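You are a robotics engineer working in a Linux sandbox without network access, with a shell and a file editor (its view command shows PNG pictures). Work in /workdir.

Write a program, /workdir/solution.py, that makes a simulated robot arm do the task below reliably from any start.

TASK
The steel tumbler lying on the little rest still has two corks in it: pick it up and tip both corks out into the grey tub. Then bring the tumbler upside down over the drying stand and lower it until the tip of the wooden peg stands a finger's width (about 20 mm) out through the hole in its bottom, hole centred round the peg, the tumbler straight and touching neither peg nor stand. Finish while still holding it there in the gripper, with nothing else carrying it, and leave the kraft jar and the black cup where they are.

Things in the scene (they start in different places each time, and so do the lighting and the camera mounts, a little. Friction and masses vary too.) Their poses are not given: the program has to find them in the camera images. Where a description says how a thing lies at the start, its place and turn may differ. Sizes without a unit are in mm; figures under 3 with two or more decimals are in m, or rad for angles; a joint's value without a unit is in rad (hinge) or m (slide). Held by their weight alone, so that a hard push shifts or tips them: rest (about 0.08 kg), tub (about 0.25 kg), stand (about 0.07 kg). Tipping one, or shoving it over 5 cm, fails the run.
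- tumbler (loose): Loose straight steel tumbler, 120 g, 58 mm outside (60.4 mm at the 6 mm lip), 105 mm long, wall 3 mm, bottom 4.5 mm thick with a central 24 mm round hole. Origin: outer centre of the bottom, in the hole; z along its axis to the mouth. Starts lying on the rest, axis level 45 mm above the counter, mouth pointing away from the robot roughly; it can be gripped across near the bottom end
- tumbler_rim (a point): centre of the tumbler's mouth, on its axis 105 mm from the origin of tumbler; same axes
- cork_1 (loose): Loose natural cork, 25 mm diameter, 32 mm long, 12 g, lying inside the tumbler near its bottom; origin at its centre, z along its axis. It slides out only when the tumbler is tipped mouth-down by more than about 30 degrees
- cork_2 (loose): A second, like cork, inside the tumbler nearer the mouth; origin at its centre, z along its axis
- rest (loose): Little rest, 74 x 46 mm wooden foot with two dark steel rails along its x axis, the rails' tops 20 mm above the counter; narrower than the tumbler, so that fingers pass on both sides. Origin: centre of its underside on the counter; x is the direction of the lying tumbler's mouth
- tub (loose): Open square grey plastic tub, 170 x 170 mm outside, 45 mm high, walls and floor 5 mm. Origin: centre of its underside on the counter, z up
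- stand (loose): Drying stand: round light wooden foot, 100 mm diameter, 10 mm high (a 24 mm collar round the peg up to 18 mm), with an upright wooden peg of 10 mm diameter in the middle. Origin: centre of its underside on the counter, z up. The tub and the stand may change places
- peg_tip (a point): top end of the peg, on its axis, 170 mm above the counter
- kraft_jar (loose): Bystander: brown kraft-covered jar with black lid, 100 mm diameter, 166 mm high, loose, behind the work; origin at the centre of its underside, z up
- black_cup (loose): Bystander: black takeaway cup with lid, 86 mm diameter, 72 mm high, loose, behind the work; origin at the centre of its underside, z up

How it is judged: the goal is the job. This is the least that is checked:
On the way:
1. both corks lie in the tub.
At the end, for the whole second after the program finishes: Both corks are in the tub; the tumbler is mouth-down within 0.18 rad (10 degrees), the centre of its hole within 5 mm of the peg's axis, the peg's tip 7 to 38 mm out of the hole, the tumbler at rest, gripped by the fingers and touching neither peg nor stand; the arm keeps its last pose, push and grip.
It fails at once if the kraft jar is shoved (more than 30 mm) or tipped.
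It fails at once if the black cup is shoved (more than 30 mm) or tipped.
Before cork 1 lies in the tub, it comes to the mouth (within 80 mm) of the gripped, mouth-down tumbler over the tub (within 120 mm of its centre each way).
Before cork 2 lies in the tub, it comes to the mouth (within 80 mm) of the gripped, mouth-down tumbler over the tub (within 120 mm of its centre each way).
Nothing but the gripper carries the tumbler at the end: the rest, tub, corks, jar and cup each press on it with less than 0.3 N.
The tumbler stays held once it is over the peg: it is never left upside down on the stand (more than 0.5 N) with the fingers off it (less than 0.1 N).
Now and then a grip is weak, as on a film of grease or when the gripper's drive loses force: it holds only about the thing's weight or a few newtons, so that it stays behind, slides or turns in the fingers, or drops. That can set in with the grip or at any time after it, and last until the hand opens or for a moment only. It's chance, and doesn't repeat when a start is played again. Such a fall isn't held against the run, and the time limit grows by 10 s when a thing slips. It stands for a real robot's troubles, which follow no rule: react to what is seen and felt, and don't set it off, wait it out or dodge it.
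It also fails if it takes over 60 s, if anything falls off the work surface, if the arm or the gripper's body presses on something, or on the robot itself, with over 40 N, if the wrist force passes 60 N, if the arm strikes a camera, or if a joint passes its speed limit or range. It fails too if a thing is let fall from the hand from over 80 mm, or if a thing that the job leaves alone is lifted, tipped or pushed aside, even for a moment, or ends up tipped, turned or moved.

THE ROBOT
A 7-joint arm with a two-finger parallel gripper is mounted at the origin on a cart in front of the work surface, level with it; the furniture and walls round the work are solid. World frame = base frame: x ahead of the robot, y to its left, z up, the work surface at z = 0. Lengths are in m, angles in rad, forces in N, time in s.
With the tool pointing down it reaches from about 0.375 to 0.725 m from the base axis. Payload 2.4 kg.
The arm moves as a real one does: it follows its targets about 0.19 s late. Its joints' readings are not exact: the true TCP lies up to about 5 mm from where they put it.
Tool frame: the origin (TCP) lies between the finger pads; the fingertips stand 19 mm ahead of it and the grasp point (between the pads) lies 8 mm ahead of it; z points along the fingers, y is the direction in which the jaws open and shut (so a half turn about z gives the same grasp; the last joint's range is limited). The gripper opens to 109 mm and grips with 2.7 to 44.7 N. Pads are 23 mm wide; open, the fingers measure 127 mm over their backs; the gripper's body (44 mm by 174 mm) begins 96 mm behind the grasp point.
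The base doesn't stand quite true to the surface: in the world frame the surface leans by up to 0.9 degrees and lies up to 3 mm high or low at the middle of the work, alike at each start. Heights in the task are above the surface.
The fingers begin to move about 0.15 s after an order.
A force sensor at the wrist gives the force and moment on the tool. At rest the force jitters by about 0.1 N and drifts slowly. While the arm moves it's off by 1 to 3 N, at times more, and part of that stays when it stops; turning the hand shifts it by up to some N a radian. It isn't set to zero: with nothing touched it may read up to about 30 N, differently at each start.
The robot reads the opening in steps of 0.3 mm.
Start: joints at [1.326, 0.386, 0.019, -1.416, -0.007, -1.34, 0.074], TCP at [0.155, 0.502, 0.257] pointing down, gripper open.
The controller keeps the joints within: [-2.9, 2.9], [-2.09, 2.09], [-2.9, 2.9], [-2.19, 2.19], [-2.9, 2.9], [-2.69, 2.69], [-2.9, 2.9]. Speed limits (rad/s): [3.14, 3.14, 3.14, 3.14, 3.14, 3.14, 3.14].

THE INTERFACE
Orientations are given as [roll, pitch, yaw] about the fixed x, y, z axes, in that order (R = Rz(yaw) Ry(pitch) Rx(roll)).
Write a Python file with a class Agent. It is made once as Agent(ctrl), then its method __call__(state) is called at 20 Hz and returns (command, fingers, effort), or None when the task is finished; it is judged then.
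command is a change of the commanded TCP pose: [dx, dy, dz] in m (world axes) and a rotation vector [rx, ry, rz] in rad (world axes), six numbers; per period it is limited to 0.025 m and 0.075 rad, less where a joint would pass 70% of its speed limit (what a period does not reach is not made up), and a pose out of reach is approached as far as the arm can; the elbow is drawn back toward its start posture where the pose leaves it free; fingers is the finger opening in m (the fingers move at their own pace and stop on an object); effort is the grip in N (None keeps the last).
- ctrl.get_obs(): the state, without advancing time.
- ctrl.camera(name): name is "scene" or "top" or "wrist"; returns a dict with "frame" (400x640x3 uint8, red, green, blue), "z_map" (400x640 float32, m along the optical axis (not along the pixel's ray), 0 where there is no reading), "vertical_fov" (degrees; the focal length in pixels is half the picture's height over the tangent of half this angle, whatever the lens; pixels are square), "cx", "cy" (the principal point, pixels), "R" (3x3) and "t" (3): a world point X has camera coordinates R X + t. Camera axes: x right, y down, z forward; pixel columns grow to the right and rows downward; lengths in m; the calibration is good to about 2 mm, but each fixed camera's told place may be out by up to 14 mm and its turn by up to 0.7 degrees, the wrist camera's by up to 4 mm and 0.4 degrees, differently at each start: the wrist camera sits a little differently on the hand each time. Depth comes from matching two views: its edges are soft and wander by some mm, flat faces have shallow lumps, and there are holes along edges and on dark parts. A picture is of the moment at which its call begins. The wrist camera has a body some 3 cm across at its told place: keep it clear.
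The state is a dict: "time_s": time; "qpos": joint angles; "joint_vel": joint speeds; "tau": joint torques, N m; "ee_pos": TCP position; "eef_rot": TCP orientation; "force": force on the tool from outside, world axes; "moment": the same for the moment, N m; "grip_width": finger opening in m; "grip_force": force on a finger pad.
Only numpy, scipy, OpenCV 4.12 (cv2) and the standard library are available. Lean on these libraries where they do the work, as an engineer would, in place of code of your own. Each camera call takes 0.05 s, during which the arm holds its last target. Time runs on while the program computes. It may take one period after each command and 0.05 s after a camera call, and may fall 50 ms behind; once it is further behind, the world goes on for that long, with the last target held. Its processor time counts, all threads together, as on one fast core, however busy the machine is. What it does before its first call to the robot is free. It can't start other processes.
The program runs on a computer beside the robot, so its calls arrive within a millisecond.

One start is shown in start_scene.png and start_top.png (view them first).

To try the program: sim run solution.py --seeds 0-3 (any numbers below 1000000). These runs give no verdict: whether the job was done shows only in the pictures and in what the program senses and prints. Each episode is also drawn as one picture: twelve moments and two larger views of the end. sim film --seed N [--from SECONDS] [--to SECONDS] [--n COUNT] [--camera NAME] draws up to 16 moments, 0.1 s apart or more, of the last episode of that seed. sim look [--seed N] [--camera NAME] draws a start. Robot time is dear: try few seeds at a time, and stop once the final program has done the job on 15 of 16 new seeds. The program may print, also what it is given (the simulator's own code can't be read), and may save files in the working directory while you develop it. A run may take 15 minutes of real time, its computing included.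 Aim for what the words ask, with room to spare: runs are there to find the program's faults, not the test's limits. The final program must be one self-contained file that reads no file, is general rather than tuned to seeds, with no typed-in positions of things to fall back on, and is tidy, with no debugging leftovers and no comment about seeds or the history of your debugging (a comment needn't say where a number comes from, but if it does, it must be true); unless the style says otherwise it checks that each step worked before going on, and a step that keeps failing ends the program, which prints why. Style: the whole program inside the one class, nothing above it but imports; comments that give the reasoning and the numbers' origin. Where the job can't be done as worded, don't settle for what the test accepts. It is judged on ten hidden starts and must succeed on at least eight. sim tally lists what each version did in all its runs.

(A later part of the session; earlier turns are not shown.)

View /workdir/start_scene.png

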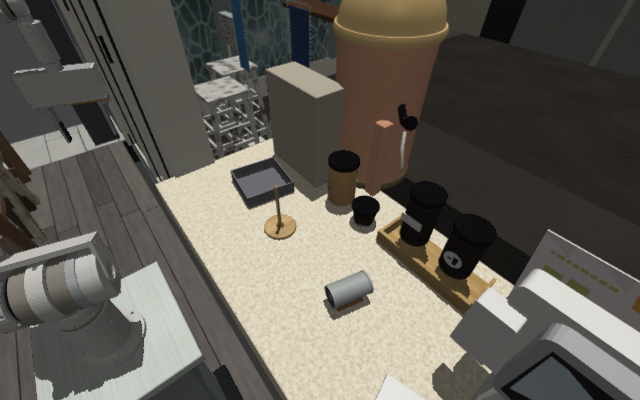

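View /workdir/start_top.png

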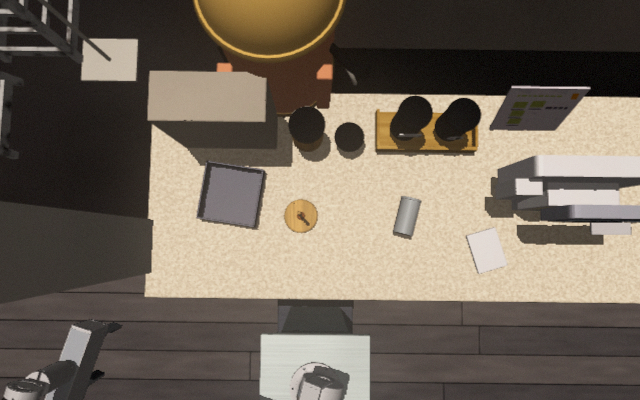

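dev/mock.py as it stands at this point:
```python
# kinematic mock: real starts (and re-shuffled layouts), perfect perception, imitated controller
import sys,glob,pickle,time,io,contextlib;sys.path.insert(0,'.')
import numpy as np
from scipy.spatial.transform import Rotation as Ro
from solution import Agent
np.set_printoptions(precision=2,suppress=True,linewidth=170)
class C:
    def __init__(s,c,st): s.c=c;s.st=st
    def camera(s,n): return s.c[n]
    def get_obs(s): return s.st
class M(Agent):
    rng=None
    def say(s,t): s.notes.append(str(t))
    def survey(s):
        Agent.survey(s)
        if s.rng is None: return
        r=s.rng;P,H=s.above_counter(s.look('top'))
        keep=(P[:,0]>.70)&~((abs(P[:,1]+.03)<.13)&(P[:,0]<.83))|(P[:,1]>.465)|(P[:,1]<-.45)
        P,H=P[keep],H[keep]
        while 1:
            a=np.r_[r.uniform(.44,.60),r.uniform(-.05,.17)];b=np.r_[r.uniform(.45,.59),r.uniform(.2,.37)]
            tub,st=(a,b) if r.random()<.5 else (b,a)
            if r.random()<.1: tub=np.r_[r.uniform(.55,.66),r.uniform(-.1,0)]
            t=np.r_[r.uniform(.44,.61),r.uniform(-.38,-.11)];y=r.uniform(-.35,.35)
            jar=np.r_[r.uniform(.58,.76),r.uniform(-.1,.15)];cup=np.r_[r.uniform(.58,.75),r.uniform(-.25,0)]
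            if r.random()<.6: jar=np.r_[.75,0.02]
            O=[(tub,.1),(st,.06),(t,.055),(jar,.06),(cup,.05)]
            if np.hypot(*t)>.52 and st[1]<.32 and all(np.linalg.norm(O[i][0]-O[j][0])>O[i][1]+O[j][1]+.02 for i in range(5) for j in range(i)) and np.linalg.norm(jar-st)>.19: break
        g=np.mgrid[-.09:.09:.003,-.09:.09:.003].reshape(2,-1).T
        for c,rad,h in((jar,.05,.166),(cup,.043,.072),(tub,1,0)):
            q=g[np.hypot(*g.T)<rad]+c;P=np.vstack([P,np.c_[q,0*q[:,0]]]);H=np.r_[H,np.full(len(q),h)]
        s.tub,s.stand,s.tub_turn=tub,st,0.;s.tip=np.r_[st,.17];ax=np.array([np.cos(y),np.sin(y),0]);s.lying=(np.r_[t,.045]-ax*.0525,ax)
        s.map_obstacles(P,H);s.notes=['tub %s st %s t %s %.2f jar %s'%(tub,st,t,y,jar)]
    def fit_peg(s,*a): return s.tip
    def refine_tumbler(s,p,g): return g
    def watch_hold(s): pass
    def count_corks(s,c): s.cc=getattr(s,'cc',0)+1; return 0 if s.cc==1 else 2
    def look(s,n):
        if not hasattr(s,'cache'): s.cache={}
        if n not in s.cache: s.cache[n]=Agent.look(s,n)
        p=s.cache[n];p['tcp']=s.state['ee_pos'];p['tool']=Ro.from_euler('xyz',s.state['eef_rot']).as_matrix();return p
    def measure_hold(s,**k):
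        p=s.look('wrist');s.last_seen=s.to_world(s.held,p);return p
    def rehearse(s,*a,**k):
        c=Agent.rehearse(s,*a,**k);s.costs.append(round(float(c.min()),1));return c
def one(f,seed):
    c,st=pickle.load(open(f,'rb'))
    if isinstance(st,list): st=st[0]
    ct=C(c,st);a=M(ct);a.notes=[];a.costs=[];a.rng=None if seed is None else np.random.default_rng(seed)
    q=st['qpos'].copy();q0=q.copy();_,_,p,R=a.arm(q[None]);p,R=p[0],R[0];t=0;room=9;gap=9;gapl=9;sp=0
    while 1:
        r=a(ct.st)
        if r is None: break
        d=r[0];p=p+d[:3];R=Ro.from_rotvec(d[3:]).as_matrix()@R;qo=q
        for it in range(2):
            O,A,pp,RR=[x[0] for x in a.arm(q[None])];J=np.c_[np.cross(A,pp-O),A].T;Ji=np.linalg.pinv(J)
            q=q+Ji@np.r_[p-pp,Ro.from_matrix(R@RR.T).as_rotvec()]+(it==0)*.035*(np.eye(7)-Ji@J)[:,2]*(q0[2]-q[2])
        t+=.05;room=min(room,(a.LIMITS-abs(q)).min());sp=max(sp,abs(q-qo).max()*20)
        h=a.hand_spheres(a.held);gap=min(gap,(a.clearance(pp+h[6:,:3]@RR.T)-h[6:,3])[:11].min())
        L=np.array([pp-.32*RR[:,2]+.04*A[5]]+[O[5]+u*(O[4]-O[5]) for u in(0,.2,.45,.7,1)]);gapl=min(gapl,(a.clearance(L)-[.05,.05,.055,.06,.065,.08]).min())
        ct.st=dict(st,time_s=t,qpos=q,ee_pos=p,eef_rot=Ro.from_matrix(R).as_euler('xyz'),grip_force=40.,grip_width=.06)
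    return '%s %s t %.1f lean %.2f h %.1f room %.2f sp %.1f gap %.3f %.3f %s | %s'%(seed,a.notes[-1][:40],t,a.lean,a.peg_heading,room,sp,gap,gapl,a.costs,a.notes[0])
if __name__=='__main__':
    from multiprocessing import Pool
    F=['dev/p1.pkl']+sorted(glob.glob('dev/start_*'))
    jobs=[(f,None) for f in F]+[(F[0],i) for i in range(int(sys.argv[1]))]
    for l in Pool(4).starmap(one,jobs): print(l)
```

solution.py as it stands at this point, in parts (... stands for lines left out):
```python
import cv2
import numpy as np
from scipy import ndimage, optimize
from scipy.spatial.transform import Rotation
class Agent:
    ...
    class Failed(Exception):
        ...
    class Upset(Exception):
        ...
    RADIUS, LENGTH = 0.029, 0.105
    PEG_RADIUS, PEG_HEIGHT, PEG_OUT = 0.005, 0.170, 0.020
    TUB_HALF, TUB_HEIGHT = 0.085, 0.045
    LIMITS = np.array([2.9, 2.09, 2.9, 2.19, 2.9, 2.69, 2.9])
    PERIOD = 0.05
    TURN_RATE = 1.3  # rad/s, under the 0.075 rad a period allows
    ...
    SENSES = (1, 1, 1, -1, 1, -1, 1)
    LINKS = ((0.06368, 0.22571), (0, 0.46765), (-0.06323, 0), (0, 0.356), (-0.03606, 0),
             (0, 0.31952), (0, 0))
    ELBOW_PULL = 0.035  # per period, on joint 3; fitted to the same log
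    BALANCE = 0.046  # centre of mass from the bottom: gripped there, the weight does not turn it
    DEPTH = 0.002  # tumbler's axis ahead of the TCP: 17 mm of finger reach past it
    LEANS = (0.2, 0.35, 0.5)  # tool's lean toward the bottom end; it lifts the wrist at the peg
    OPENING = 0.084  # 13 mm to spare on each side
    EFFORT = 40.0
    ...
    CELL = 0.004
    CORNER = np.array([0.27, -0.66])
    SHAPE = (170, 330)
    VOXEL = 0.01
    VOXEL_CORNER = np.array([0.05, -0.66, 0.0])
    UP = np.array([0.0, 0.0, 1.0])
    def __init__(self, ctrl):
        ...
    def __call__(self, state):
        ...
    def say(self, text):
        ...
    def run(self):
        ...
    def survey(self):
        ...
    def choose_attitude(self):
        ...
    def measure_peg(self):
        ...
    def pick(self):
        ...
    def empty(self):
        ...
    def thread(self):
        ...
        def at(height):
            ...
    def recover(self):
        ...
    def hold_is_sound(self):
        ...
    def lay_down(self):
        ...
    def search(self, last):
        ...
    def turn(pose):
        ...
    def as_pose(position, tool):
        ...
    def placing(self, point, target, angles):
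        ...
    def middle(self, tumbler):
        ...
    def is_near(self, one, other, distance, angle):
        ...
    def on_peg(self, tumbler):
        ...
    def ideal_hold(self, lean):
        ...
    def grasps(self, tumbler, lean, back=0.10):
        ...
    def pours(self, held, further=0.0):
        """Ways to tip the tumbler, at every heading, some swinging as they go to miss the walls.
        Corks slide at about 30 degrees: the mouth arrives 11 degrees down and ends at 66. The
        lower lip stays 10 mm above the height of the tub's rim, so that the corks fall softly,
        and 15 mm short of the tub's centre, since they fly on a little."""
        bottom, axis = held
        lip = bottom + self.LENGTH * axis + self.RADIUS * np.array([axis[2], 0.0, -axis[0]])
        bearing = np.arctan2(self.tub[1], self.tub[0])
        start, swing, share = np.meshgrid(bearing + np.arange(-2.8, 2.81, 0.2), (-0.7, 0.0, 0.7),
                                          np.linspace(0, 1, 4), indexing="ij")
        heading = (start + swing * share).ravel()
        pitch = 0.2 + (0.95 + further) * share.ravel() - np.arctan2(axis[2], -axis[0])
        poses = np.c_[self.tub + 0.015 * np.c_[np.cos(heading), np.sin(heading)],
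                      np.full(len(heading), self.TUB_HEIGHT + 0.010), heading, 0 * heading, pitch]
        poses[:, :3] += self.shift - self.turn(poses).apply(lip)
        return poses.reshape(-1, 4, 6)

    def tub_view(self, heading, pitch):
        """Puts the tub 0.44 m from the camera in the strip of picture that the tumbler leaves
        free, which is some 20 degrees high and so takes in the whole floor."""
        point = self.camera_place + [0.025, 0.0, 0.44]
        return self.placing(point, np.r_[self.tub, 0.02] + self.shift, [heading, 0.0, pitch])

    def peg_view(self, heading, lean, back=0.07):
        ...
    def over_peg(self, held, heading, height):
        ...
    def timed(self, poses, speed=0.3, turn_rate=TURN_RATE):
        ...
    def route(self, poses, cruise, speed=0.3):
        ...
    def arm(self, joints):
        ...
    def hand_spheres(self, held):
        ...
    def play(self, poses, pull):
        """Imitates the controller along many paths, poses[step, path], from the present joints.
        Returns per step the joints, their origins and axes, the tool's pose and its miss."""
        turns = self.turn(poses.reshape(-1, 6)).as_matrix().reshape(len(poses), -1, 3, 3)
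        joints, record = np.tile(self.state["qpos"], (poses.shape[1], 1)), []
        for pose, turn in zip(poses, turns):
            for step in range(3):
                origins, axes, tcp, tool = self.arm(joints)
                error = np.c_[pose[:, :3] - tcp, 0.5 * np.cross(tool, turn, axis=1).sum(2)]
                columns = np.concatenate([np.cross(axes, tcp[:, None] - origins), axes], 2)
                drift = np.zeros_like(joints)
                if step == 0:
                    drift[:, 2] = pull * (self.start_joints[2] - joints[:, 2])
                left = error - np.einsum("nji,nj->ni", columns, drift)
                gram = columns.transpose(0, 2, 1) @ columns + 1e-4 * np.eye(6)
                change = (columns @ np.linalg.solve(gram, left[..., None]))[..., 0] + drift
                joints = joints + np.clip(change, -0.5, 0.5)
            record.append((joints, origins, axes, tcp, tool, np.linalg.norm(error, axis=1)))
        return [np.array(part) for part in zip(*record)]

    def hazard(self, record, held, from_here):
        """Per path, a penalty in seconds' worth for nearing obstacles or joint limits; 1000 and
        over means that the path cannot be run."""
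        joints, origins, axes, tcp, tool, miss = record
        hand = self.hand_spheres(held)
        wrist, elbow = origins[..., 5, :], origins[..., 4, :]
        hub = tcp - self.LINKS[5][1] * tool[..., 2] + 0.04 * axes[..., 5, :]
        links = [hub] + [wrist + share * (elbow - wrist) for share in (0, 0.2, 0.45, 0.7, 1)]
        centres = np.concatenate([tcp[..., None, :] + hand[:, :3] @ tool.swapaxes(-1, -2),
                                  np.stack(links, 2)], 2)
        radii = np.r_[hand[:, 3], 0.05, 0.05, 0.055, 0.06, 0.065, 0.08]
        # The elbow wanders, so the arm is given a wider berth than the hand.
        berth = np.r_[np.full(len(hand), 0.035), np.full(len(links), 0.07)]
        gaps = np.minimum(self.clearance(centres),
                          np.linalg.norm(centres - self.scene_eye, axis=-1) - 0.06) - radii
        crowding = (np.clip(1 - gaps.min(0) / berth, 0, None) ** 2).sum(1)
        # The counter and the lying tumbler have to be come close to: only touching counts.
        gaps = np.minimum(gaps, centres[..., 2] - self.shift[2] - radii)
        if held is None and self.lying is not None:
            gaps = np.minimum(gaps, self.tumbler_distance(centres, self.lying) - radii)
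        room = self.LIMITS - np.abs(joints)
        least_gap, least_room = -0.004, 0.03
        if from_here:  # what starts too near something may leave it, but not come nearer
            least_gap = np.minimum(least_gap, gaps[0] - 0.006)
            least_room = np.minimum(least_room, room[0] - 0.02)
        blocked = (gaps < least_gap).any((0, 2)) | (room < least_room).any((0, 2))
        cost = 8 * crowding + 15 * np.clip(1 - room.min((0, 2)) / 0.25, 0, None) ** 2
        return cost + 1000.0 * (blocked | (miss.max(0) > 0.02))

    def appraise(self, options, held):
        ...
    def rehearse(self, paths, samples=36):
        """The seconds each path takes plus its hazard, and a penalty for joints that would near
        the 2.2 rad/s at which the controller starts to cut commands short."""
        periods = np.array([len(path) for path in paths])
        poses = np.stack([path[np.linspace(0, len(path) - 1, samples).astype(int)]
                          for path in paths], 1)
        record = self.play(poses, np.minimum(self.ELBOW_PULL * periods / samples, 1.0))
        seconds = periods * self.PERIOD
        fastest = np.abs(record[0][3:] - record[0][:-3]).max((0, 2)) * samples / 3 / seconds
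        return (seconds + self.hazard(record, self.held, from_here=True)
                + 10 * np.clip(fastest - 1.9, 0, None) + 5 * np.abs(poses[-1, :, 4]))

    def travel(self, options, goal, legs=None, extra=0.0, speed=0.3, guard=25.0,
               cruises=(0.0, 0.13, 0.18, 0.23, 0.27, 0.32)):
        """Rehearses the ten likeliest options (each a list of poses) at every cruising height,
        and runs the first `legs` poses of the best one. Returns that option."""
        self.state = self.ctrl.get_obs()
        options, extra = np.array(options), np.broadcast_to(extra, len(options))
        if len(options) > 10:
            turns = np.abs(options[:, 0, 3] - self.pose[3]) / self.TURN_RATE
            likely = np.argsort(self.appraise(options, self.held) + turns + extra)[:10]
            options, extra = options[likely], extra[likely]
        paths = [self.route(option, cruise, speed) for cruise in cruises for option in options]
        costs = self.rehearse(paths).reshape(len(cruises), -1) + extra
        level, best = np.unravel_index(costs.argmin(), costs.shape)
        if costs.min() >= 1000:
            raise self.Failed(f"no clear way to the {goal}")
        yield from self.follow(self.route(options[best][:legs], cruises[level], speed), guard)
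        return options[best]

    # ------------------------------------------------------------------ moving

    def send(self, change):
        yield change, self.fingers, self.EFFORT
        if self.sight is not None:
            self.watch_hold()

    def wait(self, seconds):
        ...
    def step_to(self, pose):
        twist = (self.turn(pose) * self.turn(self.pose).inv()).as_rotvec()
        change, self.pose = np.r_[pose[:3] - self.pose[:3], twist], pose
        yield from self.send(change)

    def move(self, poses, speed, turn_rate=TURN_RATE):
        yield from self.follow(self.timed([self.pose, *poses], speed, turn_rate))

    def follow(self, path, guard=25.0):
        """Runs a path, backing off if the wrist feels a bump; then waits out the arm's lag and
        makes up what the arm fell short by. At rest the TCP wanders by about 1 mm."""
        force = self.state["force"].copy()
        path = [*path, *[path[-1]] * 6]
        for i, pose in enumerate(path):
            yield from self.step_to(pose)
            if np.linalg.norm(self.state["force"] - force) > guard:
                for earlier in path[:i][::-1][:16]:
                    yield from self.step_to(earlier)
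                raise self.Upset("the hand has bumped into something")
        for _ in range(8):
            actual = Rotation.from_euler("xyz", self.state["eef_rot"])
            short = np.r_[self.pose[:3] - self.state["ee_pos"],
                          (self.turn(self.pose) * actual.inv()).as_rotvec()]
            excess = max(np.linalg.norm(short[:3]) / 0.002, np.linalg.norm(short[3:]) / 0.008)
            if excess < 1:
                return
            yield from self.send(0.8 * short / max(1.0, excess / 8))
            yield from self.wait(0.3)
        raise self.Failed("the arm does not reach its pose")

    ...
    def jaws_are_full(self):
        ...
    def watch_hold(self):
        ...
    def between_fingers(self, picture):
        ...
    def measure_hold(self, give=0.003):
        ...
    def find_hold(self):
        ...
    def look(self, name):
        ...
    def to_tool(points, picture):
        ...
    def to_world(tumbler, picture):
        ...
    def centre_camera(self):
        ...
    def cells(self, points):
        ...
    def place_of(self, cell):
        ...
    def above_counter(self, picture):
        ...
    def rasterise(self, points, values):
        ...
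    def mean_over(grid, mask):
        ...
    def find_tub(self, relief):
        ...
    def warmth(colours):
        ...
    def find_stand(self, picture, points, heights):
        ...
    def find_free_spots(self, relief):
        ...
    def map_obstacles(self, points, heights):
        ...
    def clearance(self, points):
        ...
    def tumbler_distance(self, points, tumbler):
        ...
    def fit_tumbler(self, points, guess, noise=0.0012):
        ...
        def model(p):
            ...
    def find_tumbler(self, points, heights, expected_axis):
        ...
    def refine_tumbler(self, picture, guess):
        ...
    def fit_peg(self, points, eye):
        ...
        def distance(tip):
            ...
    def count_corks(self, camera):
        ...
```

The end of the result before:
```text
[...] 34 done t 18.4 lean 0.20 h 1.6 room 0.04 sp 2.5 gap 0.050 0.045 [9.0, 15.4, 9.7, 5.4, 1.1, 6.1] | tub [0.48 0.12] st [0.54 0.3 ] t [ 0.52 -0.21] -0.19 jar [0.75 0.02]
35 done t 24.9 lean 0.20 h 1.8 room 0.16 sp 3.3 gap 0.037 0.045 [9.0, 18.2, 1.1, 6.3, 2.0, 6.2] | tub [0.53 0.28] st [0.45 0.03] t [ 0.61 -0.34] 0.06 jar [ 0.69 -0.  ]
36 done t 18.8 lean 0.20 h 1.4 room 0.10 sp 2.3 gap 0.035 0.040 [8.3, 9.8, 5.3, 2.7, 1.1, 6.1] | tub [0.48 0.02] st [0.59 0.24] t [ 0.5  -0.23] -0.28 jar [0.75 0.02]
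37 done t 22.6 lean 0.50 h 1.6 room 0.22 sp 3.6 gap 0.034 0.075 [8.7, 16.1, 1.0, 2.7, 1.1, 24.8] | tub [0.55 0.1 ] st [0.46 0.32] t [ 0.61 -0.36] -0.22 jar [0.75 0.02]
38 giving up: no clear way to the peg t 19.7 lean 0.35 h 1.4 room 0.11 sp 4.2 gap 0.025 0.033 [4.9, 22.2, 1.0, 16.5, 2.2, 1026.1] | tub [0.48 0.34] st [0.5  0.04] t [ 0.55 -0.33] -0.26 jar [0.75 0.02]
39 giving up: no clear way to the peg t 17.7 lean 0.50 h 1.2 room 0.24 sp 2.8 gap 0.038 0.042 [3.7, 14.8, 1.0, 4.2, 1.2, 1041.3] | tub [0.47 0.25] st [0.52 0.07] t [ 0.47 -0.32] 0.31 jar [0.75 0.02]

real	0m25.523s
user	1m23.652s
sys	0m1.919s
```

```bash
cd /workdir && cat > dev/ed.py <<'E'
s=open('/workdir/solution.py').read()
def between(a,b,new):
    global s
    i=s.index(a);j=s.index(b,i);s=s[:i]+new+s[j:]
def rep(a,b):
    global s
    assert s.count(a)==1,a; s=s.replace(a,b)
def save(): open('/workdir/solution.py','w').write(s)
E
cd dev; python3 - <<'E'
from ed import *
between("    def route","    def arm",'''    def route(self, poses, cruise, stretch, speed):
        """Up to the cruising height, across while turning, and down into `poses`. A pitched hand
        swings its wrist in a wide circle, so with `stretch` = (from, to), shares of the way
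        across, most of the turning is done there with the hand as upright as the corks allow."""
        rise, fall = self.pose.copy(), poses[0].copy()
        rise[2], fall[2] = max(rise[2], cruise), max(fall[2], cruise)
        between = []
        for share, turned in zip(stretch, (0.1, 0.9)):
            pose = rise + (fall - rise) * [share, share, share, turned, 0, 0]
            pose[4:] = 0.0
            if self.held is not None and max(rise[5], fall[5]) < 0:
                pose[5] = max(rise[5], fall[5])
            pose[:2] *= max(1.0, 0.45 / np.linalg.norm(pose[:2]))  # the elbow's limit, with room
            between.append(pose)
        return self.timed([self.pose, rise, *between, fall, *poses], speed)

''')
between("    def travel","    # ------------------------------------------------------------------ moving",'''    def travel(self, options, goal, legs=None, extra=0.0, speed=0.3, guard=25.0,
               cruises=(0.0, 0.14, 0.19, 0.24, 0.30)):
        """Rehearses the routes into the eight likeliest options (each a list of poses), and runs
        the best as far as its first `legs` poses. Returns that option."""
        self.state = self.ctrl.get_obs()
        options, extra = np.array(options), np.broadcast_to(extra, len(options))
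        turns = np.abs(options[:, 0, 3] - self.pose[3])
        likely = np.argsort(self.appraise(options, self.held) + turns / self.TURN_RATE + extra)[:8]
        stretches = [(), (0.15, 0.85), (0.0, 0.4), (0.6, 1.0)] if len(cruises) > 1 else [()]
        ways = [(i, cruise, stretch) for i in likely for cruise in cruises for stretch in stretches]
        costs = self.rehearse([self.route(options[i], *way, speed) for i, *way in ways])
        best, *way = ways[np.argmin(costs + [extra[i] for i, *_ in ways])]
        if costs.min() >= 1000:
            raise self.Failed(f"no clear way to the {goal}")
        yield from self.follow(self.route(options[best][:legs], *way, speed), guard)
        return options[best]

''')
save()
E
cd ..; export OMP_NUM_THREADS=1 OPENBLAS_NUM_THREADS=1; time python3 dev/mock.py 40
```

```text
None done t 18.5 lean 0.35 h 1.6 room 0.22 sp 1.9 gap 0.036 0.052 [3.9, 4.1, 2.8, 2.8, 1.1, 5.9] | tumbler [ 0.49 -0.31  0.04], tub [0.5  0.01], stand [0.46 0.2 ]
None done t 24.7 lean 0.35 h 1.4 room 0.19 sp 1.9 gap 0.033 0.030 [4.2, 4.9, 1.0, 8.3, 2.3, 7.7] | tumbler [ 0.46 -0.21  0.05], tub [0.5  0.33], stand [0.5 0.1]
None done t 21.7 lean 0.50 h 1.4 room 0.25 sp 2.4 gap 0.027 0.058 [5.6, 5.3, 1.4, 3.1, 1.1, 7.6] | tumbler [ 0.48 -0.39  0.04], tub [0.5  0.08], stand [0.53 0.3 ]
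None done t 25.5 lean 0.35 h 1.2 room 0.34 sp 2.0 gap 0.030 0.027 [3.6, 4.8, 1.0, 9.7, 4.5, 6.5] | tumbler [ 0.45 -0.27  0.04], tub [0.52 0.34], stand [0.56 0.04]
None done t 27.1 lean 0.20 h 1.8 room 0.16 sp 2.2 gap 0.013 0.005 [4.7, 5.3, 1.0, 30.1, 5.3, 8.1] | tumbler [ 0.51 -0.22  0.04], tub [0.47 0.37], stand [0.46 0.17]
None done t 22.3 lean 0.50 h 1.2 room 0.24 sp 2.1 gap 0.043 0.064 [7.8, 4.8, 1.0, 2.2, 1.1, 7.0] | tumbler [ 0.48 -0.23  0.04], tub [0.53 0.02], stand [0.55 0.23]
None done t 23.0 lean 0.20 h 1.6 room 0.06 sp 3.0 gap 0.042 0.058 [13.2, 5.3, 1.3, 11.0, 1.3, 7.8] | tumbler [ 0.55 -0.18  0.05], tub [ 0.48 -0.02], stand [0.49 0.28]
None done t 22.7 lean 0.50 h 1.2 room 0.16 sp 2.4 gap 0.007 0.058 [9.9, 7.1, 2.0, 4.4, 1.1, 6.5] | tumbler [ 0.39 -0.28  0.04], tub [ 0.65 -0.06], stand [0.52 0.31]
None done t 23.3 lean 0.35 h 1.6 room 0.25 sp 1.8 gap 0.003 0.016 [4.3, 11.8, 8.0, 24.4, 1.1, 5.5] | tumbler [ 0.48 -0.13  0.04], tub [0.58 0.34], stand [0.44 0.12]
None done t 22.0 lean 0.50 h 1.4 room 0.22 sp 2.3 gap 0.045 0.064 [7.6, 4.9, 1.0, 2.3, 1.4, 7.7] | tumbler [ 0.53 -0.21  0.04], tub [ 0.46 -0.04], stand [0.5  0.29]
None done t 23.3 lean 0.20 h 1.4 room 0.17 sp 2.5 gap 0.021 0.046 [11.7, 5.2, 1.0, 4.4, 1.1, 9.2] | tumbler [ 0.42 -0.25  0.04], tub [0.54 0.02], stand [0.57 0.23]
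None done t 25.2 lean 0.50 h 1.4 room 0.29 sp 2.1 gap 0.028 0.003 [3.0, 4.9, 1.0, 13.7, 14.9, 5.8] | tumbler [ 0.42 -0.35  0.05], tub [0.56 0.33], stand [0.46 0.07]
0 done t 23.5 lean 0.50 h 1.2 room 0.22 sp 2.0 gap 0.027 0.029 [3.3, 4.5, 1.0, 8.5, 4.1, 7.3] | tub [0.53 0.29] st [0.46 0.01] t [ 0.49 -0.27] 0.22 jar [0.75 0.02]
1 done t 22.1 lean 0.50 h 1.6 room 0.25 sp 2.4 gap 0.057 0.075 [8.5, 5.0, 1.0, 2.4, 1.1, 7.3] | tub [0.49 0.05] st [0.47 0.27] t [ 0.57 -0.3 ] -0.01 jar [0.75 0.02]
2 done t 24.5 lean 0.35 h 1.4 room 0.30 sp 1.8 gap 0.038 0.058 [3.3, 5.0, 1.0, 6.1, 1.1, 5.7] | tub [0.56 0.22] st [0.48 0.02] t [ 0.47 -0.37] -0.16 jar [0.7  0.04]
3 done t 22.0 lean 0.50 h 1.2 room 0.29 sp 2.3 gap 0.038 0.069 [4.0, 4.9, 1.0, 2.4, 1.1, 10.6] | tub [0.45 0.  ] st [0.56 0.3 ] t [ 0.52 -0.34] 0.16 jar [0.75 0.02]
4 done t 22.3 lean 0.35 h 1.4 room 0.28 sp 2.5 gap 0.050 0.074 [9.1, 5.0, 1.0, 2.4, 1.1, 10.8] | tub [0.49 0.09] st [0.53 0.3 ] t [ 0.45 -0.28] -0.01 jar [0.75 0.02]
5 done t 22.7 lean 0.35 h 1.6 room 0.33 sp 2.4 gap 0.053 0.074 [7.2, 5.2, 1.0, 2.5, 1.1, 7.7] | tub [ 0.55 -0.05] st [0.52 0.27] t [ 0.58 -0.29] -0.25 jar [0.75 0.02]
6 giving up: no clear way to the view of t t 17.9 lean 0.35 h 1.4 room -23.24 sp 513.1 gap 0.005 -0.057 [3.3, 4.8, 1.0, 12.5, 92612.3] | tub [0.54 0.35] st [0.45 0.02] t [ 0.51 -0.34] 0.13 jar [0.75 0.02]
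7 done t 24.0 lean 0.50 h 1.2 room 0.23 sp 1.9 gap 0.031 0.037 [3.4, 4.5, 1.0, 4.2, 1.4, 7.3] | tub [0.48 0.26] st [0.47 0.03] t [ 0.5  -0.31] 0.32 jar [0.66 0.15]
8 done t 23.4 lean 0.50 h 1.2 room 0.21 sp 1.9 gap 0.052 0.057 [3.0, 4.5, 1.0, 4.2, 1.4, 7.3] | tub [0.47 0.27] st [0.48 0.05] t [ 0.52 -0.21] 0.31 jar [0.75 0.02]
9 done t 25.8 lean 0.35 h 2.0 room 0.31 sp 4.1 gap 0.024 0.033 [3.7, 5.3, 1.0, 9.2, 1.3, 7.1] | tub [0.53 0.33] st [0.46 0.15] t [ 0.58 -0.21] 0.01 jar [0.75 0.02]
10 done t 24.1 lean 0.50 h 1.2 room 0.31 sp 1.7 gap 0.046 0.048 [3.2, 4.9, 1.0, 4.8, 1.5, 7.1] | tub [0.51 0.27] st [ 0.49 -0.02] t [ 0.55 -0.35] -0.19 jar [0.72 0.15]
11 done t 24.5 lean 0.20 h 1.6 room 0.21 sp 1.8 gap 0.034 0.030 [3.3, 5.1, 1.0, 7.9, 4.3, 6.0] | tub [0.54 0.29] st [0.46 0.12] t [ 0.61 -0.32] 0.04 jar [ 0.67 -0.01]
12 done t 21.4 lean 0.50 h 1.4 room 0.21 sp 2.5 gap 0.057 0.074 [6.9, 4.7, 1.0, 4.6, 1.1, 8.4] | tub [0.52 0.02] st [0.53 0.23] t [ 0.56 -0.23] 0.27 jar [0.75 0.02]
13 done t 24.8 lean 0.35 h 1.4 room 0.30 sp 2.0 gap 0.031 0.025 [4.4, 4.8, 1.0, 9.8, 1.5, 6.3] | tub [0.5  0.33] st [0.52 0.15] t [ 0.52 -0.19] 0.24 jar [0.75 0.02]
14 done t 22.4 lean 0.50 h -1.8 room 0.24 sp 1.9 gap 0.002 0.019 [3.5, 2.7, 1.0, 18.9, 19.2, 6.8] | tub [0.58 0.33] st [ 0.47 -0.04] t [ 0.6  -0.29] 0.18 jar [0.75 0.02]
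15 done t 22.2 lean 0.50 h 1.6 room 0.25 sp 2.6 gap 0.050 0.073 [8.3, 5.2, 1.0, 2.9, 1.1, 7.3] | tub [0.48 0.13] st [0.49 0.31] t [ 0.5  -0.33] -0.17 jar [0.75 0.02]
16 done t 22.4 lean 0.50 h -1.2 room 0.21 sp 2.0 gap 0.019 -0.000 [4.2, 3.8, 1.9, 15.7, 18.4, 7.6] | tub [0.56 0.34] st [0.51 0.01] t [ 0.55 -0.36] 0.26 jar [0.75 0.02]
17 done t 22.0 lean 0.35 h 1.4 room 0.29 sp 2.5 gap 0.049 0.067 [8.6, 4.9, 1.0, 2.4, 1.1, 8.2] | tub [ 0.57 -0.04] st [0.53 0.3 ] t [ 0.47 -0.26] 0.05 jar [0.75 0.02]
18 done t 22.6 lean 0.50 h 1.2 room 0.21 sp 2.5 gap 0.038 0.070 [6.1, 5.3, 1.0, 2.7, 1.3, 12.4] | tub [0.47 0.04] st [0.55 0.32] t [ 0.45 -0.37] -0.26 jar [0.75 0.02]
19 done t 24.3 lean 0.50 h 1.2 room 0.21 sp 1.9 gap 0.035 0.062 [3.0, 5.6, 1.9, 4.3, 1.4, 7.9] | tub [0.49 0.25] st [0.5  0.06] t [ 0.44 -0.28] -0.01 jar [ 0.71 -0.04]
20 done t 25.4 lean 0.35 h 1.4 room 0.23 sp 1.9 gap 0.023 0.052 [3.2, 4.8, 1.0, 7.1, 1.4, 7.2] | tub [0.49 0.3 ] st [0.46 0.03] t [ 0.57 -0.33] 0.17 jar [0.75 0.02]
21 done t 22.8 lean 0.35 h 1.8 room 0.24 sp 2.7 gap 0.052 0.070 [11.3, 5.3, 1.0, 2.5, 1.1, 7.8] | tub [0.48 0.  ] st [0.48 0.3 ] t [ 0.55 -0.31] -0.17 jar [0.75 0.02]
22 done t 22.9 lean 0.35 h 1.6 room 0.35 sp 2.3 gap 0.043 0.073 [8.9, 5.1, 1.0, 2.5, 1.1, 7.1] | tub [0.57 0.07] st [0.53 0.27] t [ 0.59 -0.18] -0.06 jar [0.75 0.02]
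23 done t 25.5 lean 0.35 h 1.6 room 0.33 sp 1.9 gap 0.011 0.014 [4.5, 5.2, 1.0, 21.7, 1.1, 5.8] | tub [0.57 0.36] st [0.54 0.12] t [ 0.52 -0.32] -0.24 jar [0.75 0.02]
24 done t 22.8 lean 0.20 h 1.4 room 0.17 sp 2.5 gap 0.043 0.061 [10.8, 5.1, 1.0, 3.9, 1.1, 9.0] | tub [0.51 0.05] st [0.58 0.3 ] t [ 0.5  -0.18] -0.22 jar [0.75 0.02]
25 done t 19.2 lean 0.35 h 1.4 room 0.17 sp 1.8 gap 0.015 0.034 [10.9, 4.6, 1.9, 4.7, 1.1, 6.5] | tub [ 0.47 -0.05] st [0.48 0.26] t [ 0.61 -0.17] -0.27 jar [0.62 0.09]
26 done t 25.2 lean 0.20 h 1.6 room 0.29 sp 1.6 gap 0.018 0.041 [3.7, 5.0, 1.0, 10.8, 1.2, 5.9] | tub [0.58 0.29] st [0.51 0.11] t [ 0.6  -0.24] 0.21 jar [0.72 0.08]
27 done t 25.1 lean 0.20 h 1.8 room 0.28 sp 1.5 gap 0.014 0.060 [3.3, 5.2, 1.0, 11.6, 1.2, 5.9] | tub [0.59 0.27] st [0.46 0.07] t [ 0.52 -0.37] 0.08 jar [0.71 0.  ]
28 done t 24.7 lean 0.20 h 1.6 room 0.21 sp 1.8 gap 0.030 0.034 [3.4, 4.9, 1.0, 7.3, 1.1, 6.0] | tub [0.57 0.3 ] st [0.46 0.13] t [ 0.46 -0.34] 0.23 jar [ 0.68 -0.01]
29 done t 22.2 lean 0.50 h 1.4 room 0.24 sp 2.1 gap 0.041 0.074 [9.0, 4.7, 1.0, 2.6, 1.1, 8.5] | tub [0.51 0.02] st [0.52 0.22] t [ 0.53 -0.34] 0.33 jar [0.75 0.02]
30 done t 22.2 lean 0.50 h 1.2 room 0.29 sp 2.1 gap 0.038 0.072 [5.3, 4.6, 1.0, 2.4, 1.1, 8.9] | tub [0.49 0.03] st [0.58 0.21] t [ 0.59 -0.32] 0.30 jar [0.75 0.02]
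31 done t 25.7 lean 0.35 h 1.2 room 0.21 sp 1.8 gap 0.026 0.028 [3.3, 4.7, 1.0, 11.0, 2.4, 7.2] | tub [0.45 0.34] st [0.49 0.02] t [ 0.55 -0.22] 0.11 jar [0.76 0.04]
32 done t 24.8 lean 0.20 h 1.6 room 0.23 sp 1.8 gap 0.017 0.022 [3.6, 5.3, 1.0, 14.4, 1.3, 6.0] | tub [0.56 0.37] st [0.49 0.12] t [ 0.45 -0.34] -0.29 jar [0.75 0.02]
33 done t 19.5 lean 0.20 h 1.6 room 0.21 sp 1.5 gap 0.010 0.038 [3.6, 4.1, 2.0, 14.0, 6.3, 5.7] | tub [0.58 0.28] st [0.47 0.03] t [ 0.55 -0.14] -0.32 jar [0.68 0.12]
34 done t 23.2 lean 0.20 h 1.6 room 0.22 sp 2.7 gap 0.050 0.045 [9.4, 5.2, 1.0, 3.1, 1.1, 8.1] | tub [0.48 0.12] st [0.54 0.3 ] t [ 0.52 -0.21] -0.19 jar [0.75 0.02]
35 done t 24.8 lean 0.20 h 1.8 room 0.28 sp 1.5 gap 0.037 0.045 [3.2, 5.2, 1.0, 6.1, 1.9, 6.0] | tub [0.53 0.28] st [0.45 0.03] t [ 0.61 -0.34] 0.06 jar [ 0.69 -0.  ]
36 done t 23.1 lean 0.20 h 1.4 room 0.17 sp 2.4 gap 0.035 0.040 [10.0, 5.2, 1.0, 4.1, 1.1, 7.8] | tub [0.48 0.02] st [0.59 0.24] t [ 0.5  -0.23] -0.28 jar [0.75 0.02]
37 done t 22.6 lean 0.50 h 1.6 room 0.26 sp 2.6 gap 0.034 0.074 [11.8, 5.3, 1.0, 2.9, 1.1, 7.6] | tub [0.55 0.1 ] st [0.46 0.32] t [ 0.61 -0.36] -0.22 jar [0.75 0.02]
38 done t 26.8 lean 0.35 h 1.4 room 0.19 sp 2.0 gap 0.025 0.032 [3.3, 5.1, 1.0, 10.7, 1.8, 7.5] | tub [0.48 0.34] st [0.5  0.04] t [ 0.55 -0.33] -0.26 jar [0.75 0.02]
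39 done t 23.2 lean 0.50 h 1.2 room 0.25 sp 2.0 gap 0.038 0.042 [3.1, 4.5, 1.0, 3.9, 1.2, 7.0] | tub [0.47 0.25] st [0.52 0.07] t [ 0.47 -0.32] 0.31 jar [0.75 0.02]

real	0m34.344s
user	1m50.053s
sys	0m1.863s
```

```bash
cd /workdir/dev; python3 - <<'E'
from ed import *
rep('''        force = self.state["force"].copy()
        path = [*path, *[path[-1]] * 6]
''','''        force = self.state["force"].copy()
        path = [*self.paced(path), *[path[-1]] * 6]
''')
rep('''    def follow(self''','''    def paced(self, path):
        """Slows a path wherever a joint would pass 1.8 rad/s: from 2.2 rad/s the controller
        cuts commands short, and the hand would stray from the rehearsed way."""
        joints = self.play(path[::2, None], 2 * self.ELBOW_PULL)[0][:, 0]
        speeds = np.abs(np.gradient(joints, axis=0)).max(1) / (2 * self.PERIOD)
        dwell = ndimage.maximum_filter1d(np.clip(speeds / 1.8, 1, 4), 3).repeat(2)[:len(path)]
        times = np.cumsum(ndimage.uniform_filter1d(dwell, 5))
        ticks = np.arange(times[0], times[-1] + 1)
        return np.column_stack([np.interp(ticks, times, column) for column in path.T])

    def follow(self''')
rep('''plus its hazard, and a penalty for joints that would near
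        the 2.2 rad/s at which the controller starts to cut commands short."""''','''plus its hazard, and a penalty for whirling a joint."""''')
rep("10 * np.clip(fastest - 1.9, 0, None)","4 * np.clip(fastest - 1.9, 0, None)")
rep("record.append((joints, origins, axes, tcp, tool, np.linalg.norm(error, axis=1)))","record.append((joints, origins, axes, tcp, tool, np.linalg.norm(error, axis=1), gram))")
rep("joints, origins, axes, tcp, tool, miss = record","joints, origins, axes, tcp, tool, miss, gram = record")
rep("the tool's pose and its miss.","the tool's pose, its miss and J J^T.")
rep('''        return cost + 1000.0''','''        # Manipulability is about 0.15 in easy postures and 0 where the joints line up.
        ease = np.sqrt(np.linalg.det(gram).min(0))
        cost += 30 * np.clip(1 - ease / 0.07, 0, None) ** 2
        return cost + 1000.0''')
rep('''        poses = np.c_[self.tub + 0.015''','''        poses = np.c_[self.pour_point() + 0.015''')
rep("and 15 mm short of the tub's centre, since","and 15 mm short of the point aimed at, since")
rep('''    def tub_view''','''    def pour_point(self):
        """The tub's centre; beside something tall, 25 mm from it toward the open."""
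        angles = np.linspace(0, 2 * np.pi, 16, endpoint=False)
        around = np.c_[np.cos(angles), np.sin(angles), 0 * angles]
        room = self.clearance(np.r_[self.tub, 0.25] + self.shift + 0.08 * around)
        return self.tub + (0.025 * around[room.argmax(), :2] if room.min() < 0.08 else 0)

    def tub_view''')
save()
E
cd ..; python3 - <<'E'
s=open('dev/mock.py').read()
s=s.replace("t+=.05;","t+=.05;a.ease=min(getattr(a,'ease',9),np.sqrt(np.linalg.det(J@J.T)));a.e0=max(getattr(a,'e0',0),np.sqrt(np.linalg.det(J@J.T)));")
s=s.replace("gap=min(gap,(a.clearance(pp+h[6:,:3]@RR.T)-h[6:,3])[:11].min())","g=(a.clearance(pp+h[6:,:3]@RR.T)-h[6:,3])[:11]\n        if g.min()<gap: gap=g.min();a.where=(round(t,1),(pp+h[6+g.argmin(),:3]@RR.T))")
s=s.replace("a.costs,a.notes[0])","a.costs,'ease %.3f %.3f %s %s '%(a.ease,a.e0,*a.where)+a.notes[0])")
open('dev/mock.py','w').write(s)
E
export OMP_NUM_THREADS=1 OPENBLAS_NUM_THREADS=1; time python3 dev/mock.py 40
```

```text
None done t 23.9 lean 0.20 h 1.8 room 0.10 sp 1.7 gap 0.036 0.049 [4.6, 5.6, 1.0, 8.2, 1.1, 7.9] | ease 0.082 0.138 0.8 [0.28 0.44 0.41] tumbler [ 0.49 -0.31  0.04], tub [0.5  0.01], stand [0.46 0.2 ]
None done t 25.4 lean 0.35 h 1.4 room 0.28 sp 1.9 gap 0.019 0.043 [4.2, 4.9, 1.0, 9.3, 1.5, 6.2] | ease 0.064 0.137 15.2 [0.63 0.42 0.24] tumbler [ 0.46 -0.21  0.05], tub [0.5  0.33], stand [0.5 0.1]
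None done t 22.0 lean 0.50 h 1.4 room 0.25 sp 1.8 gap 0.027 0.058 [4.4, 5.3, 1.4, 3.1, 1.1, 7.4] | ease 0.060 0.129 8.4 [ 0.49 -0.46  0.14] tumbler [ 0.48 -0.39  0.04], tub [0.5  0.08], stand [0.53 0.3 ]
None done t 25.6 lean 0.35 h 1.2 room 0.29 sp 2.0 gap 0.029 0.041 [3.6, 4.8, 1.0, 7.9, 2.0, 6.5] | ease 0.060 0.136 15.3 [0.65 0.41 0.24] tumbler [ 0.45 -0.27  0.04], tub [0.52 0.34], stand [0.56 0.04]
None done t 26.3 lean 0.35 h 1.6 room 0.22 sp 1.9 gap 0.021 0.022 [4.2, 5.0, 1.0, 16.4, 6.1, 7.6] | ease 0.049 0.139 17.2 [0.39 0.43 0.24] tumbler [ 0.51 -0.22  0.04], tub [0.47 0.37], stand [0.46 0.17]
None done t 21.9 lean 0.50 h 1.2 room 0.25 sp 1.9 gap 0.043 0.064 [6.6, 6.0, 2.5, 2.6, 1.1, 8.2] | ease 0.052 0.120 0.8 [0.26 0.44 0.47] tumbler [ 0.48 -0.23  0.04], tub [0.53 0.02], stand [0.55 0.23]
None done t 23.4 lean 0.20 h 1.6 room 0.06 sp 1.9 gap 0.042 0.058 [8.5, 5.3, 1.4, 11.3, 1.3, 7.8] | ease 0.053 0.131 0.4 [0.25 0.44 0.41] tumbler [ 0.55 -0.18  0.05], tub [ 0.48 -0.02], stand [0.49 0.28]
None done t 23.1 lean 0.50 h 1.2 room 0.16 sp 2.0 gap 0.007 0.058 [8.7, 7.8, 2.9, 5.0, 1.1, 7.3] | ease 0.049 0.138 22.8 [0.53 0.17 0.17] tumbler [ 0.39 -0.28  0.04], tub [ 0.65 -0.06], stand [0.52 0.31]
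None done t 23.2 lean 0.50 h 1.6 room 0.24 sp 1.8 gap 0.014 0.011 [4.2, 13.6, 10.4, 16.4, 15.6, 5.7] | ease 0.050 0.140 14.3 [0.64 0.37 0.24] tumbler [ 0.48 -0.13  0.04], tub [0.58 0.34], stand [0.44 0.12]
None done t 22.1 lean 0.50 h 1.4 room 0.22 sp 1.8 gap 0.045 0.064 [5.6, 5.5, 2.1, 2.6, 1.4, 7.6] | ease 0.056 0.130 0.7 [0.25 0.45 0.47] tumbler [ 0.53 -0.21  0.04], tub [ 0.46 -0.04], stand [0.5  0.29]
None done t 23.6 lean 0.20 h 1.4 room 0.17 sp 1.8 gap 0.021 0.046 [8.7, 5.2, 1.0, 4.5, 1.1, 9.2] | ease 0.053 0.129 21.5 [0.62 0.11 0.16] tumbler [ 0.42 -0.25  0.04], tub [0.54 0.02], stand [0.57 0.23]
None done t 24.2 lean 0.35 h 1.6 room 0.30 sp 1.8 gap 0.026 0.033 [3.1, 5.1, 1.0, 8.6, 1.1, 5.7] | ease 0.082 0.134 15.4 [0.65 0.34 0.24] tumbler [ 0.42 -0.35  0.05], tub [0.56 0.33], stand [0.46 0.07]
0 done t 24.6 lean 0.20 h 1.8 room 0.31 sp 1.6 gap 0.045 0.033 [3.9, 5.7, 1.0, 7.6, 3.7, 6.2] | ease 0.076 0.144 24.6 [ 0.56 -0.11  0.13] tub [0.53 0.29] st [0.46 0.01] t [ 0.49 -0.27] 0.22 jar [0.75 0.02]
1 done t 22.4 lean 0.50 h 1.6 room 0.25 sp 1.8 gap 0.057 0.075 [5.3, 5.0, 1.0, 2.4, 1.1, 7.3] | ease 0.060 0.124 0.5 [0.26 0.43 0.41] tub [0.49 0.05] st [0.47 0.27] t [ 0.57 -0.3 ] -0.01 jar [0.75 0.02]
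2 done t 24.5 lean 0.35 h 1.4 room 0.27 sp 1.8 gap 0.035 0.063 [3.3, 5.0, 1.0, 4.0, 1.2, 7.4] | ease 0.069 0.128 14.1 [0.63 0.16 0.24] tub [0.56 0.22] st [0.48 0.02] t [ 0.47 -0.37] -0.16 jar [0.7  0.04]
3 done t 22.2 lean 0.50 h 1.2 room 0.29 sp 1.9 gap 0.038 0.069 [4.2, 4.9, 1.0, 2.4, 1.1, 8.8] | ease 0.056 0.132 0.8 [0.28 0.44 0.47] tub [0.45 0.  ] st [0.56 0.3 ] t [ 0.52 -0.34] 0.16 jar [0.75 0.02]
4 done t 22.2 lean 0.50 h 1.6 room 0.24 sp 1.8 gap 0.041 0.069 [3.4, 5.9, 1.9, 2.4, 1.1, 7.2] | ease 0.066 0.125 0.8 [0.28 0.44 0.47] tub [0.49 0.09] st [0.53 0.3 ] t [ 0.45 -0.28] -0.01 jar [0.75 0.02]
5 done t 22.9 lean 0.35 h 1.6 room 0.33 sp 1.8 gap 0.053 0.074 [4.8, 5.2, 1.0, 2.5, 1.1, 7.7] | ease 0.061 0.131 0.5 [0.26 0.43 0.41] tub [ 0.55 -0.05] st [0.52 0.27] t [ 0.58 -0.29] -0.25 jar [0.75 0.02]
6 done t 23.9 lean 0.35 h 1.4 room 0.24 sp 1.9 gap 0.028 0.024 [3.3, 4.8, 1.0, 9.3, 1.0, 5.8] | ease 0.074 0.134 15.1 [0.64 0.34 0.24] tub [0.54 0.35] st [0.45 0.02] t [ 0.51 -0.34] 0.13 jar [0.75 0.02]
7 done t 24.5 lean 0.35 h 1.4 room 0.22 sp 1.9 gap 0.049 0.057 [3.2, 4.7, 1.0, 5.2, 2.2, 7.0] | ease 0.064 0.131 14.1 [0.62 0.18 0.24] tub [0.48 0.26] st [0.47 0.03] t [ 0.5  -0.31] 0.32 jar [0.66 0.15]
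8 done t 23.5 lean 0.50 h 1.2 room 0.22 sp 1.8 gap 0.032 0.038 [3.0, 4.6, 1.2, 4.7, 1.7, 7.3] | ease 0.063 0.140 13.4 [0.64 0.19 0.23] tub [0.47 0.27] st [0.48 0.05] t [ 0.52 -0.21] 0.31 jar [0.75 0.02]
9 done t 25.9 lean 0.35 h 1.6 room 0.27 sp 1.9 gap 0.028 0.038 [3.3, 5.1, 1.0, 8.2, 2.5, 6.5] | ease 0.067 0.136 15.7 [0.65 0.42 0.24] tub [0.53 0.33] st [0.46 0.15] t [ 0.58 -0.21] 0.01 jar [0.75 0.02]
10 done t 24.1 lean 0.50 h 1.2 room 0.31 sp 1.7 gap 0.046 0.048 [3.2, 4.9, 1.0, 4.8, 1.5, 7.1] | ease 0.071 0.136 13.9 [0.62 0.2  0.24] tub [0.51 0.27] st [ 0.49 -0.02] t [ 0.55 -0.35] -0.19 jar [0.72 0.15]
11 done t 23.7 lean 0.50 h 1.4 room 0.24 sp 1.9 gap 0.040 0.035 [3.2, 4.9, 1.0, 6.8, 3.3, 6.9] | ease 0.076 0.142 13.5 [0.5  0.17 0.2 ] tub [0.54 0.29] st [0.46 0.12] t [ 0.61 -0.32] 0.04 jar [ 0.67 -0.01]
12 done t 21.9 lean 0.50 h 1.4 room 0.35 sp 1.8 gap 0.057 0.074 [5.8, 4.7, 1.0, 4.6, 1.1, 7.8] | ease 0.057 0.121 0.8 [0.26 0.44 0.47] tub [0.52 0.02] st [0.53 0.23] t [ 0.56 -0.23] 0.27 jar [0.75 0.02]
13 done t 25.5 lean 0.35 h 1.4 room 0.24 sp 1.9 gap 0.029 0.038 [4.4, 4.8, 1.0, 10.1, 3.7, 8.2] | ease 0.051 0.139 15.1 [0.64 0.29 0.24] tub [0.5  0.33] st [0.52 0.15] t [ 0.52 -0.19] 0.24 jar [0.75 0.02]
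14 done t 25.0 lean 0.50 h -1.8 room 0.25 sp 1.9 gap 0.025 0.008 [3.5, 2.7, 1.0, 13.3, 13.6, 8.4] | ease 0.076 0.139 13.6 [0.64 0.37 0.24] tub [0.58 0.33] st [ 0.47 -0.04] t [ 0.6  -0.29] 0.18 jar [0.75 0.02]
15 done t 23.1 lean 0.35 h 1.6 room 0.26 sp 1.8 gap 0.053 0.075 [6.7, 5.2, 1.0, 2.9, 1.1, 7.4] | ease 0.059 0.116 0.5 [0.26 0.43 0.41] tub [0.48 0.13] st [0.49 0.31] t [ 0.5  -0.33] -0.17 jar [0.75 0.02]
16 done t 24.4 lean 0.35 h 1.2 room 0.28 sp 1.8 gap 0.015 0.027 [3.3, 5.5, 1.9, 13.6, 1.2, 6.5] | ease 0.067 0.134 15.0 [0.65 0.35 0.24] tub [0.56 0.34] st [0.51 0.01] t [ 0.55 -0.36] 0.26 jar [0.75 0.02]
17 done t 22.3 lean 0.35 h 1.4 room 0.29 sp 1.8 gap 0.049 0.067 [6.2, 4.9, 1.2, 2.4, 1.1, 7.8] | ease 0.055 0.124 13.1 [0.64 0.   0.21] tub [ 0.57 -0.04] st [0.53 0.3 ] t [ 0.47 -0.26] 0.05 jar [0.75 0.02]
18 done t 22.9 lean 0.50 h 1.2 room 0.21 sp 1.9 gap 0.038 0.070 [5.3, 6.4, 1.9, 2.7, 1.3, 9.5] | ease 0.054 0.121 0.8 [0.28 0.44 0.47] tub [0.47 0.04] st [0.55 0.32] t [ 0.45 -0.37] -0.26 jar [0.75 0.02]
19 done t 24.7 lean 0.20 h 1.6 room 0.31 sp 1.6 gap 0.036 0.060 [3.5, 5.1, 1.0, 5.8, 1.1, 5.9] | ease 0.080 0.143 18.4 [0.5  0.1  0.23] tub [0.49 0.25] st [0.5  0.06] t [ 0.44 -0.28] -0.01 jar [ 0.71 -0.04]
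20 done t 23.1 lean 0.50 h 1.4 room 0.28 sp 1.8 gap 0.039 0.029 [3.0, 4.8, 1.0, 7.7, 2.5, 6.9] | ease 0.068 0.131 12.1 [0.47 0.03 0.24] tub [0.49 0.3 ] st [0.46 0.03] t [ 0.57 -0.33] 0.17 jar [0.75 0.02]
21 done t 22.8 lean 0.35 h 1.6 room 0.23 sp 1.8 gap 0.055 0.076 [7.3, 5.2, 1.0, 2.5, 1.1, 7.7] | ease 0.057 0.124 0.5 [0.26 0.43 0.41] tub [0.48 0.  ] st [0.48 0.3 ] t [ 0.55 -0.31] -0.17 jar [0.75 0.02]
22 done t 22.5 lean 0.35 h 1.4 room 0.30 sp 1.8 gap 0.055 0.074 [5.8, 5.0, 1.0, 2.5, 1.1, 7.5] | ease 0.054 0.132 0.5 [0.26 0.43 0.41] tub [0.57 0.07] st [0.53 0.27] t [ 0.59 -0.18] -0.06 jar [0.75 0.02]
23 done t 24.7 lean 0.20 h 1.4 room 0.21 sp 1.8 gap 0.023 0.031 [4.2, 5.1, 1.0, 10.4, 1.1, 6.1] | ease 0.073 0.132 15.6 [0.64 0.34 0.21] tub [0.57 0.36] st [0.54 0.12] t [ 0.52 -0.32] -0.24 jar [0.75 0.02]
24 done t 23.1 lean 0.20 h 1.4 room 0.17 sp 1.8 gap 0.043 0.061 [7.1, 5.1, 1.0, 4.0, 1.1, 8.4] | ease 0.055 0.124 21.0 [0.62 0.18 0.16] tub [0.51 0.05] st [0.58 0.3 ] t [ 0.5  -0.18] -0.22 jar [0.75 0.02]
25 done t 19.1 lean 0.35 h 1.4 room 0.17 sp 1.8 gap 0.019 0.078 [9.2, 4.6, 2.0, 5.1, 1.1, 6.5] | ease 0.047 0.128 18.8 [0.52 0.12 0.15] tub [ 0.47 -0.05] st [0.48 0.26] t [ 0.61 -0.17] -0.27 jar [0.62 0.09]
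26 done t 24.2 lean 0.20 h 1.6 room 0.31 sp 1.6 gap 0.032 0.040 [3.7, 5.0, 1.0, 6.9, 1.1, 5.7] | ease 0.086 0.140 18.5 [0.64 0.14 0.34] tub [0.58 0.29] st [0.51 0.11] t [ 0.6  -0.24] 0.21 jar [0.72 0.08]
27 done t 24.6 lean 0.20 h 1.8 room 0.29 sp 1.5 gap 0.033 0.053 [3.3, 5.2, 1.0, 6.1, 1.5, 5.9] | ease 0.084 0.142 17.7 [0.64 0.16 0.21] tub [0.59 0.27] st [0.46 0.07] t [ 0.52 -0.37] 0.08 jar [0.71 0.  ]
28 done t 23.7 lean 0.35 h 1.6 room 0.28 sp 1.8 gap 0.026 0.026 [3.2, 4.9, 1.0, 9.8, 3.4, 5.7] | ease 0.084 0.135 14.9 [0.64 0.34 0.24] tub [0.57 0.3 ] st [0.46 0.13] t [ 0.46 -0.34] 0.23 jar [ 0.68 -0.01]
29 done t 22.1 lean 0.50 h 1.4 room 0.24 sp 1.8 gap 0.041 0.074 [6.1, 4.7, 1.0, 2.6, 1.1, 8.1] | ease 0.056 0.125 8.5 [ 0.49 -0.42  0.14] tub [0.51 0.02] st [0.52 0.22] t [ 0.53 -0.34] 0.33 jar [0.75 0.02]
30 done t 22.3 lean 0.50 h 1.2 room 0.29 sp 1.8 gap 0.038 0.072 [4.9, 4.6, 1.0, 2.4, 1.1, 8.0] | ease 0.055 0.142 6.8 [ 0.52 -0.41  0.27] tub [0.49 0.03] st [0.58 0.21] t [ 0.59 -0.32] 0.30 jar [0.75 0.02]
31 done t 25.9 lean 0.50 h 1.2 room 0.16 sp 1.7 gap 0.049 0.044 [3.5, 5.1, 1.8, 9.0, 1.3, 5.6] | ease 0.058 0.137 17.9 [0.39 0.4  0.25] tub [0.45 0.34] st [0.49 0.02] t [ 0.55 -0.22] 0.11 jar [0.76 0.04]
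32 done t 24.8 lean 0.20 h 1.6 room 0.27 sp 1.8 gap 0.025 0.028 [3.6, 5.3, 1.0, 10.1, 1.1, 6.2] | ease 0.074 0.135 15.7 [0.64 0.34 0.21] tub [0.56 0.37] st [0.49 0.12] t [ 0.45 -0.34] -0.29 jar [0.75 0.02]
33 done t 19.3 lean 0.20 h 1.6 room 0.21 sp 1.5 gap 0.023 0.038 [3.6, 4.1, 2.0, 7.4, 2.4, 5.7] | ease 0.081 0.140 12.3 [0.61 0.2  0.18] tub [0.58 0.28] st [0.47 0.03] t [ 0.55 -0.14] -0.32 jar [0.68 0.12]
34 done t 23.5 lean 0.20 h 1.6 room 0.22 sp 1.8 gap 0.050 0.045 [5.9, 5.2, 1.0, 3.1, 1.1, 8.1] | ease 0.059 0.137 0.5 [0.27 0.42 0.41] tub [0.48 0.12] st [0.54 0.3 ] t [ 0.52 -0.21] -0.19 jar [0.75 0.02]
35 done t 24.8 lean 0.20 h 1.8 room 0.28 sp 1.5 gap 0.037 0.045 [3.2, 5.2, 1.0, 6.1, 2.0, 6.0] | ease 0.077 0.143 24.5 [ 0.55 -0.09  0.13] tub [0.53 0.28] st [0.45 0.03] t [ 0.61 -0.34] 0.06 jar [ 0.69 -0.  ]
36 done t 23.3 lean 0.20 h 1.4 room 0.16 sp 1.8 gap 0.035 0.040 [6.9, 5.2, 1.0, 4.2, 1.1, 7.8] | ease 0.055 0.131 21.2 [0.63 0.13 0.16] tub [0.48 0.02] st [0.59 0.24] t [ 0.5  -0.23] -0.28 jar [0.75 0.02]
37 done t 22.7 lean 0.50 h 1.6 room 0.32 sp 1.8 gap 0.034 0.074 [6.4, 5.3, 1.0, 3.0, 1.1, 7.6] | ease 0.061 0.134 9.9 [ 0.53 -0.41  0.18] tub [0.55 0.1 ] st [0.46 0.32] t [ 0.61 -0.36] -0.22 jar [0.75 0.02]
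38 done t 26.0 lean 0.35 h 1.6 room 0.29 sp 1.8 gap 0.039 0.029 [3.3, 5.2, 1.0, 10.2, 3.4, 5.8] | ease 0.082 0.143 17.5 [0.41 0.41 0.24] tub [0.48 0.34] st [0.5  0.04] t [ 0.55 -0.33] -0.26 jar [0.75 0.02]
39 done t 23.3 lean 0.50 h 1.2 room 0.25 sp 1.9 gap 0.038 0.042 [3.1, 4.5, 1.0, 4.0, 1.3, 7.0] | ease 0.066 0.138 13.3 [0.63 0.16 0.23] tub [0.47 0.25] st [0.52 0.07] t [ 0.47 -0.32] 0.31 jar [0.75 0.02]

real	0m38.430s
user	2m3.229s
sys	0m1.672s
```

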